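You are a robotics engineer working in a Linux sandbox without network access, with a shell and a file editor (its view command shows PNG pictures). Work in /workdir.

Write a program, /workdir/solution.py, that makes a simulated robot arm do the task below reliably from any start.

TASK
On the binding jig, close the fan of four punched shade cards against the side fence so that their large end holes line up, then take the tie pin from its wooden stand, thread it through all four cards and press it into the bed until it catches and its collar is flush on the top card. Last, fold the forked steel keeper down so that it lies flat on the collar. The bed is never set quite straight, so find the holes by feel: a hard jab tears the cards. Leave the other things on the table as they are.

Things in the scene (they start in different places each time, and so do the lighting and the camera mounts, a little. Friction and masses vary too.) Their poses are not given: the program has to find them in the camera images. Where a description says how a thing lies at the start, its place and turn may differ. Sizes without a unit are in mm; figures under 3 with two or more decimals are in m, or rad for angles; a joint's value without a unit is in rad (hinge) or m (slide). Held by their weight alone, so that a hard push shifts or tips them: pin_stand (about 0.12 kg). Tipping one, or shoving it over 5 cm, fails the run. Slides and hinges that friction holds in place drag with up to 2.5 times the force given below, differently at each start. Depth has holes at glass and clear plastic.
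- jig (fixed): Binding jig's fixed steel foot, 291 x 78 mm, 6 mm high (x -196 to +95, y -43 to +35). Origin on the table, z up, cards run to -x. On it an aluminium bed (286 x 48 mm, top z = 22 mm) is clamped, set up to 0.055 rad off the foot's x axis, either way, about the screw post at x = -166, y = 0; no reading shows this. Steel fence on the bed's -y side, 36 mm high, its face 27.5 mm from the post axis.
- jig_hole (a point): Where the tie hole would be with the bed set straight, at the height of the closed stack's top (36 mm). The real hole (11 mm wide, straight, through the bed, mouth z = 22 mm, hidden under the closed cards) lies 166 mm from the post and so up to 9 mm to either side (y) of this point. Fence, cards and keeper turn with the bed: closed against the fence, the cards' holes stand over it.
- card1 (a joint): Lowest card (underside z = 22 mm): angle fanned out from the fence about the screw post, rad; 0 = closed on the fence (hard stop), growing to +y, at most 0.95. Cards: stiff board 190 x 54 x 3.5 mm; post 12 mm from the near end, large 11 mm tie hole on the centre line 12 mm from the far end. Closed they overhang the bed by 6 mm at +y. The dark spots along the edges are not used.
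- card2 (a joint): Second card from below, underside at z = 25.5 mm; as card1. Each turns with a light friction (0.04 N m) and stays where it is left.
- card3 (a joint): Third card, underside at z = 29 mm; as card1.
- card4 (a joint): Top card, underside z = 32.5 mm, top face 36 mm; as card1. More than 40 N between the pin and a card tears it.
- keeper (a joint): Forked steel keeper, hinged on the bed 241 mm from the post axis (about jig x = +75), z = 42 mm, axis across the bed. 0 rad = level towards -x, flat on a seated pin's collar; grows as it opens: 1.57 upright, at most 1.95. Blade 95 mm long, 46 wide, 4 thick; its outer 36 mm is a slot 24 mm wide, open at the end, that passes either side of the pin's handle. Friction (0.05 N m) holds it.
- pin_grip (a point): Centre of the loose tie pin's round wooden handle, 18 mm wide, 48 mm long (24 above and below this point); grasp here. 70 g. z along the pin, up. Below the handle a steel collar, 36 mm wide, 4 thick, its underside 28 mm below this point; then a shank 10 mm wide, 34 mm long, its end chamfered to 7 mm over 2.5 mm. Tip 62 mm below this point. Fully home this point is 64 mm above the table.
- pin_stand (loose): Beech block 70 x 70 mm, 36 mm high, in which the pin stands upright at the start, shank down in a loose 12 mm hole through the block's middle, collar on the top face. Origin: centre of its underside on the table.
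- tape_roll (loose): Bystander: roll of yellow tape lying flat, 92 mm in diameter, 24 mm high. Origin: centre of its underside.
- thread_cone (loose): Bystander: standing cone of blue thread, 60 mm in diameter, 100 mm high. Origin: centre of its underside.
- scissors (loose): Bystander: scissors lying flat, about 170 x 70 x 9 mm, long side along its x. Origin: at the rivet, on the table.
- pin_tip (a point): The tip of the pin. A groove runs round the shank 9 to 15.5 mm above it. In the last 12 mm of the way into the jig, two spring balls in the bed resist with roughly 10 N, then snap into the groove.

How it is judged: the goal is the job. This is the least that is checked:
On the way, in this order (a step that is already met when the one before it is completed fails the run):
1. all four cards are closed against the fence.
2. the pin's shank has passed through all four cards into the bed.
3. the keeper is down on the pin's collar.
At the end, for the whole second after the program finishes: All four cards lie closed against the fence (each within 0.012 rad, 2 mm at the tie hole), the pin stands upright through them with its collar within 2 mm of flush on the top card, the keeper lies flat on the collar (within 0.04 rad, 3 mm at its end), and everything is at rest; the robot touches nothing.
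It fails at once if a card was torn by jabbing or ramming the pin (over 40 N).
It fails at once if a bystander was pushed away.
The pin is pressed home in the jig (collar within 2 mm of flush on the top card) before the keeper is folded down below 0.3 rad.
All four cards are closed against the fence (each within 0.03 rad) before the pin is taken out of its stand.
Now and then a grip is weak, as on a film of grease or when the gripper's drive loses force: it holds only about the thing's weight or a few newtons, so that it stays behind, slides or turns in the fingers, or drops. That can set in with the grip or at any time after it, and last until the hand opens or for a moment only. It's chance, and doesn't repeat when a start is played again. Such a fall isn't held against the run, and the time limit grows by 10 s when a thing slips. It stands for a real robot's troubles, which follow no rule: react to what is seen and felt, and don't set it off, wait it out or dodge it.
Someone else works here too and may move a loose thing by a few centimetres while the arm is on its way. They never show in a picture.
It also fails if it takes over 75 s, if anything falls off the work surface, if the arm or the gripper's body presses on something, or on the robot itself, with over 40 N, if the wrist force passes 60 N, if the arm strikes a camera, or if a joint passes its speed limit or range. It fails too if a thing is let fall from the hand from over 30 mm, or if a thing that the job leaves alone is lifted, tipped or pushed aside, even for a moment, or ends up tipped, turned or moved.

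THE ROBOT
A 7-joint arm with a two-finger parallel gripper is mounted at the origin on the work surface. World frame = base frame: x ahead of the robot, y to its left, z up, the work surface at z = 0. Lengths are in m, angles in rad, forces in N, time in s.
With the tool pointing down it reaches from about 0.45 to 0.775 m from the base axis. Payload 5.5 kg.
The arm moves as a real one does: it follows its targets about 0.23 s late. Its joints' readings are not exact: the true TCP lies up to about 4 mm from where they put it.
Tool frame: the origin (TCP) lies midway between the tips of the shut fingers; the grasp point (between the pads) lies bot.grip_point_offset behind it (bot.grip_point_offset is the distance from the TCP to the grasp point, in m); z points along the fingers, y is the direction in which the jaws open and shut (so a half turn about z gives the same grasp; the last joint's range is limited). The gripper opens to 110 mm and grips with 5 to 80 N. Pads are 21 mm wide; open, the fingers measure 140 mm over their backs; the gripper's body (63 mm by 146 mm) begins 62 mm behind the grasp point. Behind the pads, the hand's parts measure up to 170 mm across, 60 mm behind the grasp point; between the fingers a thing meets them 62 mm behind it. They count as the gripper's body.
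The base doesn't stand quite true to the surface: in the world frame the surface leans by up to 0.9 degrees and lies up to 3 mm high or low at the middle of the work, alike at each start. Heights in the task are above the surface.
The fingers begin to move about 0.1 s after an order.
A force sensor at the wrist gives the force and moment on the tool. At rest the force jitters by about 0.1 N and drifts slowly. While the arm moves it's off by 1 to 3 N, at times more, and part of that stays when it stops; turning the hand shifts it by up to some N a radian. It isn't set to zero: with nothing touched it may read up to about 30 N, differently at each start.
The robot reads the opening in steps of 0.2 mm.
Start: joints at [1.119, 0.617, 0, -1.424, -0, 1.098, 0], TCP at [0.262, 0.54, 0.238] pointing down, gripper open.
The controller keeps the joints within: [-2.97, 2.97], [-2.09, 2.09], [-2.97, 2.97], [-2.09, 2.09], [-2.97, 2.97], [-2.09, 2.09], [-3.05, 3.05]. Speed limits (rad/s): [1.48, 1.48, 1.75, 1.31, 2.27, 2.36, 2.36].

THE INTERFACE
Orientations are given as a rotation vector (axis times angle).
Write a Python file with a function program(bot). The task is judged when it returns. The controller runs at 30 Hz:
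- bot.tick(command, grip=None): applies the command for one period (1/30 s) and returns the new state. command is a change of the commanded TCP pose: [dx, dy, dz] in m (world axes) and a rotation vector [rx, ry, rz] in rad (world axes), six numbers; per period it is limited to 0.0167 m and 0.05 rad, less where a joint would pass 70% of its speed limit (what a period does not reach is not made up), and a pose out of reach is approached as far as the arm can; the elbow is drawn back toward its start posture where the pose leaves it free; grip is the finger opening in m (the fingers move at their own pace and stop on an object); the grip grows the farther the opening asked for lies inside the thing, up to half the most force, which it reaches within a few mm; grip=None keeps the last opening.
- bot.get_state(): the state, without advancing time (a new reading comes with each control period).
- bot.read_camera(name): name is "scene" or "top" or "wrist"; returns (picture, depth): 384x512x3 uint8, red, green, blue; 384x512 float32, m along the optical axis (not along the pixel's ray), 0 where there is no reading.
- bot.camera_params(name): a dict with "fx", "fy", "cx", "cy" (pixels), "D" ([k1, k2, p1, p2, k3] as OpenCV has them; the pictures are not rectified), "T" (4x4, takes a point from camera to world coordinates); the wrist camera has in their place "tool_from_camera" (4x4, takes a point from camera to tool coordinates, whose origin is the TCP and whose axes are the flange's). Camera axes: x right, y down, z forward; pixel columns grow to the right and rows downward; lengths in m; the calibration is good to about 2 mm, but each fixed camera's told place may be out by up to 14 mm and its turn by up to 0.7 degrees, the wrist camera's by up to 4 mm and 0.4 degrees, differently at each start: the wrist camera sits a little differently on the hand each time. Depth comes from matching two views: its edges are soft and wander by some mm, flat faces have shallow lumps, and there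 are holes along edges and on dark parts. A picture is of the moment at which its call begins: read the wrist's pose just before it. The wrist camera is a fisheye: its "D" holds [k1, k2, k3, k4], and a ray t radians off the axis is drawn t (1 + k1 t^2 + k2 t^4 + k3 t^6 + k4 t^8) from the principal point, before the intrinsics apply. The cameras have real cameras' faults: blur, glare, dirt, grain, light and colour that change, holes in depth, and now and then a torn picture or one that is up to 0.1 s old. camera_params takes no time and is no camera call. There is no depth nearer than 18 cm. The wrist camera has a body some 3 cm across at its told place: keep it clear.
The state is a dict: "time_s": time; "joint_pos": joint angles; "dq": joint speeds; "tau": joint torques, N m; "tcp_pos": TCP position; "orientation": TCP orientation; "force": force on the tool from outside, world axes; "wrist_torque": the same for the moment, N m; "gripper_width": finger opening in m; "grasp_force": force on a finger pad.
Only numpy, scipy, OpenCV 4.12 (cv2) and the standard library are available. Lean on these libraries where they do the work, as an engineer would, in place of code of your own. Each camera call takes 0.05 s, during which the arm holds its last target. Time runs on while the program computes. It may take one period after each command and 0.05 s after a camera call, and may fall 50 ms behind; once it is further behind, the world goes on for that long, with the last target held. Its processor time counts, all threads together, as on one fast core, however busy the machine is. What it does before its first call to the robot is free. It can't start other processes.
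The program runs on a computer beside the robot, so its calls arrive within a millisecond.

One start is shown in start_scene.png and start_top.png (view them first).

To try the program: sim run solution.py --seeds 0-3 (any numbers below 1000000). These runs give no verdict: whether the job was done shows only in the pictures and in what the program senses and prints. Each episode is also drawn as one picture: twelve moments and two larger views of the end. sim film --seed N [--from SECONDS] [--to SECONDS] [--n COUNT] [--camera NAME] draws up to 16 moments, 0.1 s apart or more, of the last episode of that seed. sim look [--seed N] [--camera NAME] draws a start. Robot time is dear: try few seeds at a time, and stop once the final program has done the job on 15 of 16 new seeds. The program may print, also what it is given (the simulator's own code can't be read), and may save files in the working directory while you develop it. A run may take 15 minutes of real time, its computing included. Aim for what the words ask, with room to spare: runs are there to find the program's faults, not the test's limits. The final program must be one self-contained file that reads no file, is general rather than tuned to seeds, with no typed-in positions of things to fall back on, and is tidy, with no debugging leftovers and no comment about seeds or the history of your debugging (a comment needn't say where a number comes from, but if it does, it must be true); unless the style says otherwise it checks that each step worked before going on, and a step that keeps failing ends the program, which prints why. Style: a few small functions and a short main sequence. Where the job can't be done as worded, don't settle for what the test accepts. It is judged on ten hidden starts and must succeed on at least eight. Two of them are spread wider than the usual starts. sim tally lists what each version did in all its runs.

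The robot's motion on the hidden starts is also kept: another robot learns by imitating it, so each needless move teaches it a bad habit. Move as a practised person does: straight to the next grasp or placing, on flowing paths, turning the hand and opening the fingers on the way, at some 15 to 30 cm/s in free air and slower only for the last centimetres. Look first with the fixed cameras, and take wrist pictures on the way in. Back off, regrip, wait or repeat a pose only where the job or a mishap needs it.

View /workdir/start_scene.png

View /workdir/start_top.png

```bash
cd /workdir; ls -la; sim --help; sim run --help; sim film --help; sim look --help; nproc; python3 -c "import matplotlib; print(matplotlib.__version__)"
```

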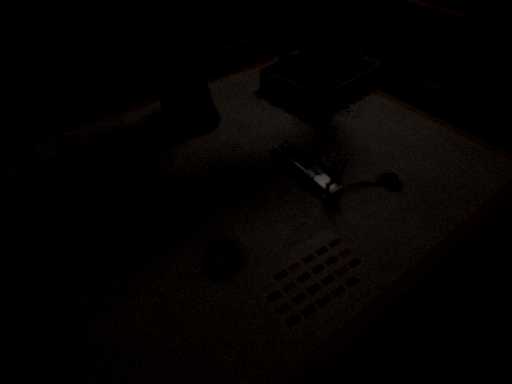

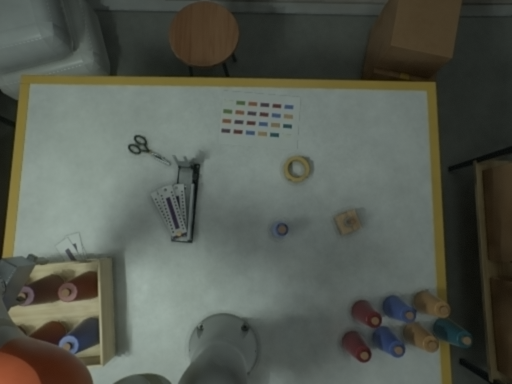

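```text
total 324
drwxr-xr-x  3 agent agent   4096 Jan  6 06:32 .
drwxr-xr-x 23 root  root    4096 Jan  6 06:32 ..
drwxr-xr-x  2 agent agent   4096 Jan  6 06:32 pics
-rw-r--r--  1 agent agent 127878 Jan  1  1970 start_scene.png
-rw-r--r--  1 agent agent 187295 Jan  1  1970 start_top.png
usage: sim [-h] {run,look,film,tally} ...

positional arguments:
  {run,look,film,tally}

options:
  -h, --help            show this help message and exit
usage: sim run [-h] [--seeds SEEDS] [--film] program

positional arguments:
  program

options:
  -h, --help     show this help message and exit
  --seeds SEEDS
  --film
usage: sim film [-h] [--seed SEED] [--from START] [--to STOP] [--n N]
                [--camera CAMERA]

options:
  -h, --help       show this help message and exit
  --seed SEED
  --from START
  --to STOP
  --n N
  --camera CAMERA
usage: sim look [-h] [--seed SEED] [--camera CAMERA]

options:
  -h, --help       show this help message and exit
  --seed SEED
  --camera CAMERA
4
Traceback (most recent call last):
  File "<string>", line 1, in <module>
    import matplotlib; print(matplotlib.__version__)
    ^^^^^^^^^^^^^^^^^
ModuleNotFoundError: No module named 'matplotlib'
```

```bash
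cd /workdir; mkdir -p d; cat > cap.py <<'E'
import numpy as np, pickle, os, glob
def program(bot):
    n=len(glob.glob('d/c*.pkl'))
    o={'s':bot.get_state(),'gp':bot.grip_point_offset}
    for c in ('top','scene','wrist'):
        o[c]=[bot.read_camera(c) for _ in range(3)]; o[c+'p']=bot.camera_params(c)
    pickle.dump(o,open('d/c%d_%d.pkl'%(n,os.getpid()),'wb'))
    print(n,os.getpid(),o['s'],o['gp'],o['topp'],o['scenep'],o['wristp'])
E
time sim run cap.py --seeds 0-0; ls d pics; sim tally
```

```text
seed 0: ran (1.75 s)
  peaks (forces smoothed over 0.04 s; joint_speed as a share of its limit): {'wrist_N': 0.03, 'joint_speed': 0.0}
  printed:
    0 861 {'time_s': 0.0, 'joint_pos': array([ 1.11899876e+00,  6.17299591e-01,  2.21618720e-06, -1.42439912e+00,
           -1.25951310e-07,  1.09829866e+00,  2.14140594e-06]), 'dq': array([-0.00375537, -0.00163451, -0.00331829, -0.0002682 ,  0.00194819,
            0.00620588,  0.00036304]), 'tau': array([ 7.51325758e-01, -6.01312150e+01, -1.19966100e-01,  2.46895544e+01,
           -6.02868379e-01,  1.57788054e-02,  4.04942180e-02]), 'tcp_pos': array([0.26196066, 0.53982286, 0.2375108 ]), 'orientation': array([-1.66672013e+00,  2.66142017e+00,  1.33100192e-03]), 'force': array([  8.19014321,  16.0857706 , -26.96562901]), 'wrist_torque': array([ 0.72625459, -0.09039374,  0.16413373]), 'grasp_force': 0.0, 'gripper_width': 0.11044799999999999} 0.0125 {'fx': 338.62399999999997, 'fy': 338.62399999999997, 'cx': 255.5, 'cy': 191.5, 'D': array([-0.05,  0.06,  0.  ,  0.  ,  0.  ]), 'T': array([[-0.01307093, -0.989626  ,  0.14307176,  0.39337645],
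           [-0.99986687,  0.01153818, -0.01153767, -0.09815429],
           [ 0.00976719, -0.14320352, -0.98964506,  1.20376918],
           [ 0.        ,  0.        ,  0.        ,  1.        ]])} {'fx': 343.84000000000003, 'fy': 343.68000000000006, 'cx': 256.3, 'cy': 191.82, 'D': array([-0.028 ,  0.0185,  0.    ,  0.    ,  0.    ]), 'T': array([[ 0.58748412,  0.60080199, -0.54212488,  1.08052947],
           [ 0.80922668, -0.43300003,  0.39706819, -0.49300248],
           [ 0.00381928, -0.67197317, -0.74056564,  0.80961462],
           [ 0.        ,  0.        ,  0.        ,  1.        ]])} {'fx': 197.2064, 'fy': 197.2576, 'cx': 246.4152, 'cy': 202.3096, 'D': array([-0.02361,  0.00321, -0.00162, -0.00013]), 'tool_from_camera': array([[ 1.19678425e-03,  9.58689095e-01,  2.84453486e-01,
            -7.31178621e-02],
           [-9.99998787e-01,  8.63904959e-04,  1.29570054e-03,
            -2.30357747e-02],
           [ 9.96433204e-04, -2.84454692e-01,  9.58688967e-01,
            -1.38671992e-01],
           [ 0.00000000e+00,  0.00000000e+00,  0.00000000e+00,
             1.00000000e+00]])}
1 run
d:
c0_861.pkl

pics:
version 1, cap.py: 1 runs, on seeds 0; peak wrist force 0 N, highest fall 0 mm, largest shift of a thing to be left alone 0 mm
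The program as it stands hasn't run.

real	0m5.567s
user	0m0.030s
sys	0m0.008s
```

```bash
cd /workdir; sim run cap.py --seeds 1-7 | grep seed; ls d pics; cat > v.py <<'E'
import pickle,glob,cv2,numpy as np
fs=sorted(glob.glob('d/c*.pkl'))
for cam in ('top','scene','wrist'):
    ims=[pickle.load(open(f,'rb'))[cam][0][0][...,::-1] for f in fs]+[np.zeros((384,512,3),np.uint8)]
    cv2.imwrite(f'{cam}.png',np.vstack([np.hstack(ims[i:i+3]) for i in (0,3,6)]))
E
python3 v.py
```

View /workdir/top.png

View /workdir/scene.png

View /workdir/wrist.png

```text
seed 1: ran (1.75 s)
seed 2: ran (1.75 s)
seed 3: ran (1.75 s)
seed 4: ran (1.75 s)
seed 5: ran (1.75 s)
seed 6: ran (1.75 s)
seed 7: ran (1.75 s)
d:
c0_861.pkl
c1_1316.pkl
c1_1317.pkl
c1_1318.pkl
c1_1319.pkl
c5_3067.pkl
c5_3070.pkl
c5_3072.pkl

pics:
```

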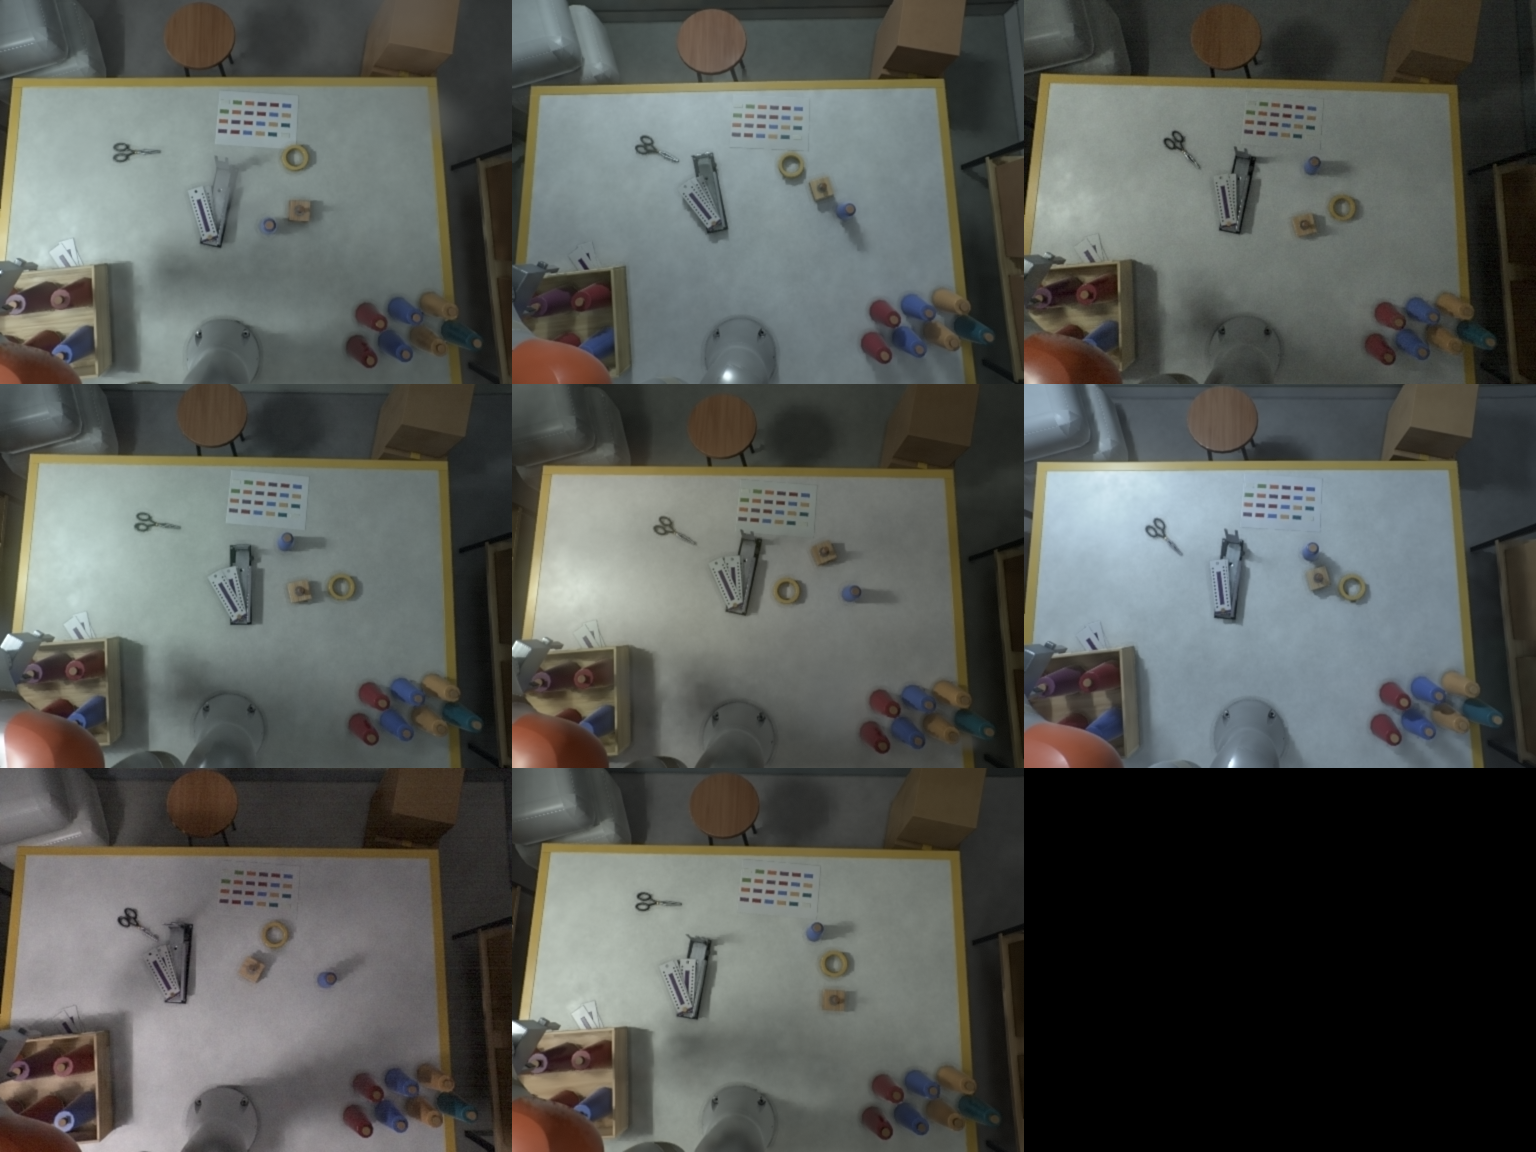

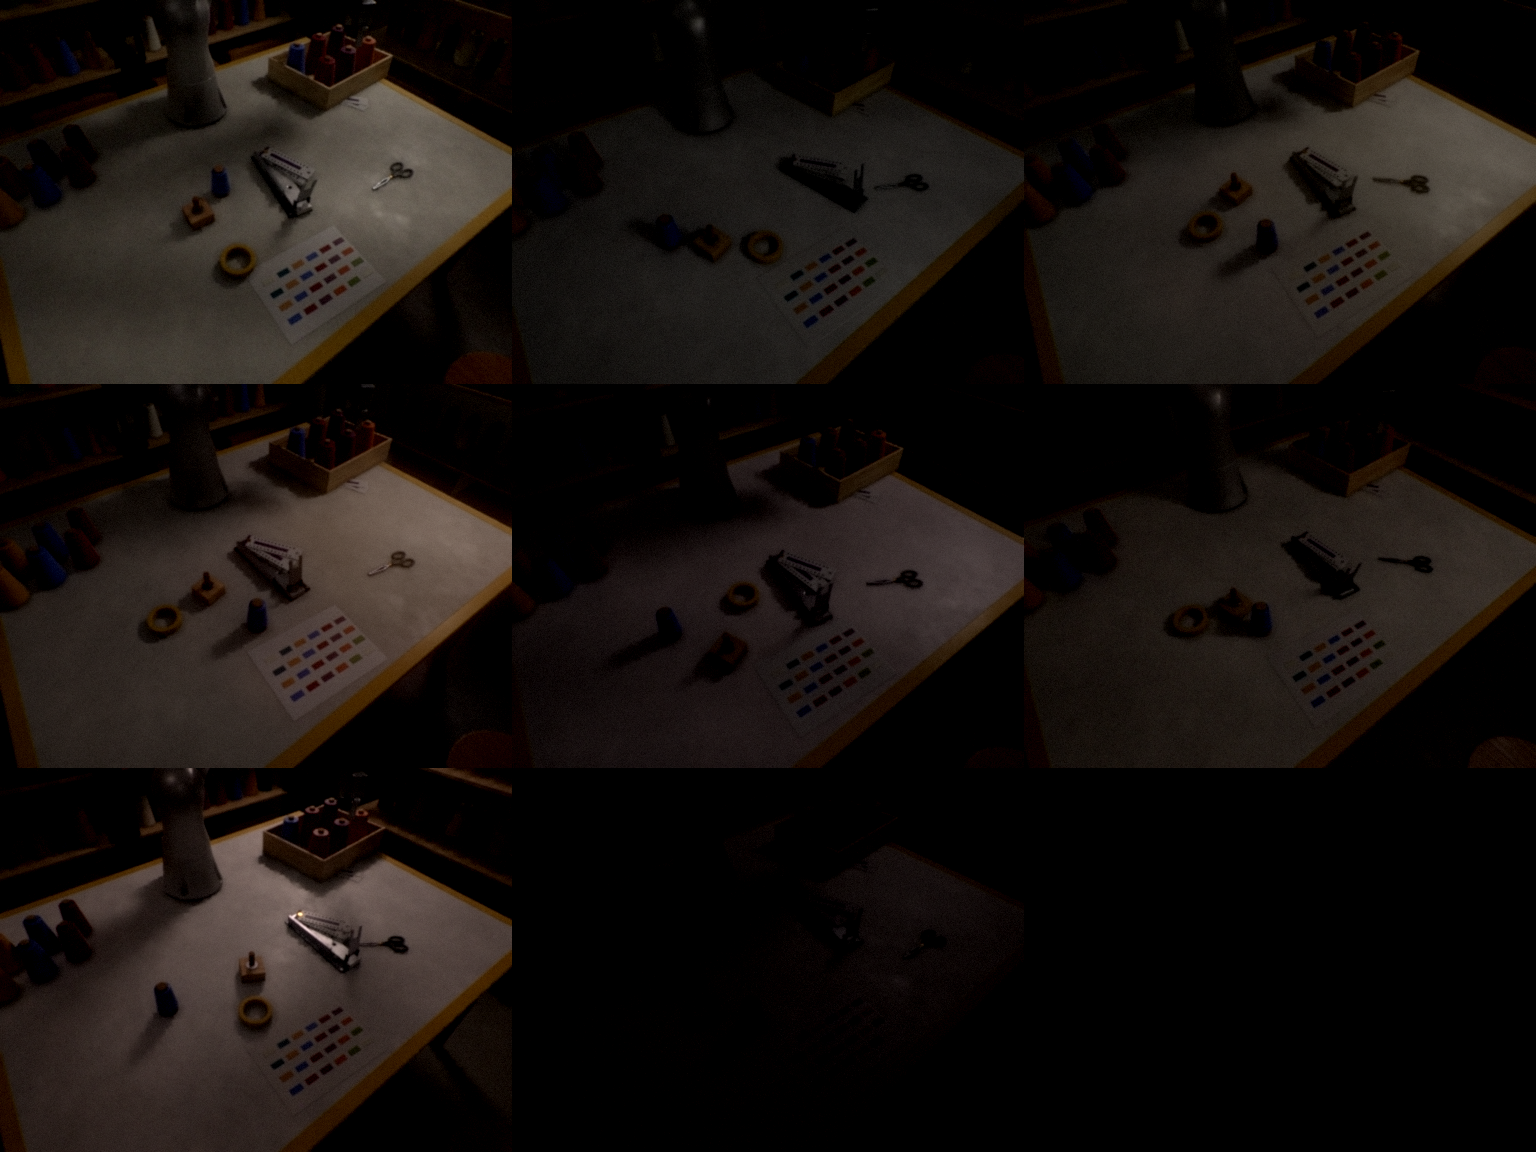

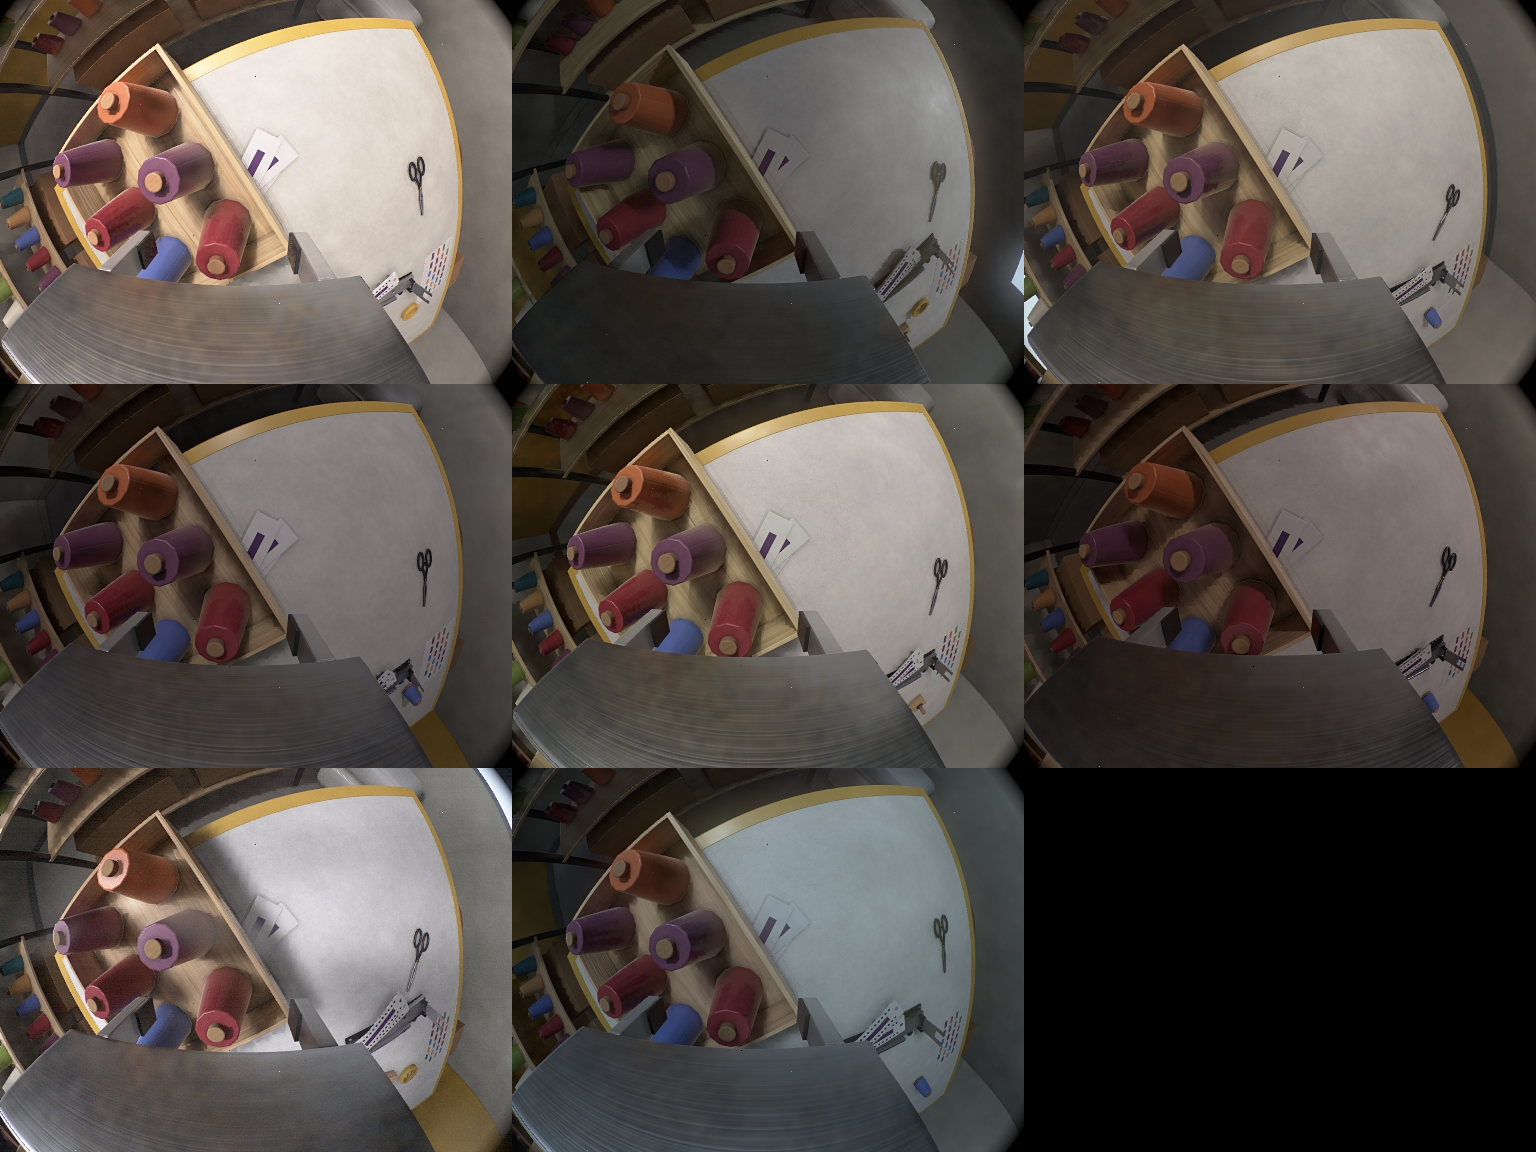

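```bash
cd /workdir; cat > v2.py <<'E'
import pickle,glob,cv2,numpy as np
fs=sorted(glob.glob('d/c*.pkl'))
def cloud(dep,p):
    K=np.array([[p['fx'],0,p['cx']],[0,p['fy'],p['cy']],[0,0,1]])
    uv=np.dstack(np.meshgrid(np.arange(512.),np.arange(384.))).reshape(-1,1,2)
    n=cv2.undistortPoints(uv,K,p['D']).reshape(384,512,2)
    P=np.dstack([n*dep[...,None],dep]);return P@p['T'][:3,:3].T+p['T'][:3,3]
rows=[]
for f in fs:
    o=pickle.load(open(f,'rb'))
    im,dep=o['top'][0]; P=cloud(dep,o['topp'])
    m=(dep>0)&(P[...,0]>.3)&(P[...,0]<.85)&(abs(P[...,1])<.5)
    Q=P[m];k=np.ones(len(Q),bool)
    A=np.c_[Q[:,:2],np.ones(len(Q))]
    for t in (.02,.008,.005,.004):
        c=np.linalg.lstsq(A[k],Q[k,2],rcond=None)[0];k=abs(Q[:,2]-A@c)<t
    print(c,np.std((Q[:,2]-A@c)[k]), np.std((dep-o['top'][1][1])[m][k][abs(dep-o['top'][1][1])[m][k]<.05]))
    h=P[...,2]-P[...,0]*c[0]-P[...,1]*c[1]-c[2]
    v=cv2.applyColorMap(np.clip((h+.01)/.11*255,0,255).astype(np.uint8),cv2.COLORMAP_TURBO);v[dep==0]=0
    rows.append(cv2.resize(np.hstack([im[130:260,110:370,::-1],v[130:260,110:370]]),None,fx=3,fy=3,interpolation=cv2.INTER_NEAREST))
cv2.imwrite('a.png',np.vstack(rows[:4]));cv2.imwrite('b.png',np.vstack(rows[4:]))
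E
python3 v2.py
```

View /workdir/a.png

View /workdir/b.png

```text
[ 0.00890758 -0.00663625  0.00061186] 0.0020961495763998973 0.0037426045
[ 0.00718054  0.00242796 -0.01463406] 0.00212270276620971 0.003908822
[ 0.01575311 -0.00588782  0.00128888] 0.0021156597506449045 0.003810305
[ 0.00758753 -0.01735881  0.00139606] 0.002125355248803296 0.003851658
[ 0.00670779 -0.00716059 -0.02073785] 0.0021186584418389012 0.003941337
[ 0.00941116 -0.00836359 -0.01705756] 0.002118380277437951 0.0038043926
[ 0.01259634 -0.01699571 -0.00698192] 0.0021158521178723123 0.003774206
[ 0.01942031 -0.00964224 -0.01479128] 0.0021071570942212932 0.0038007633
```

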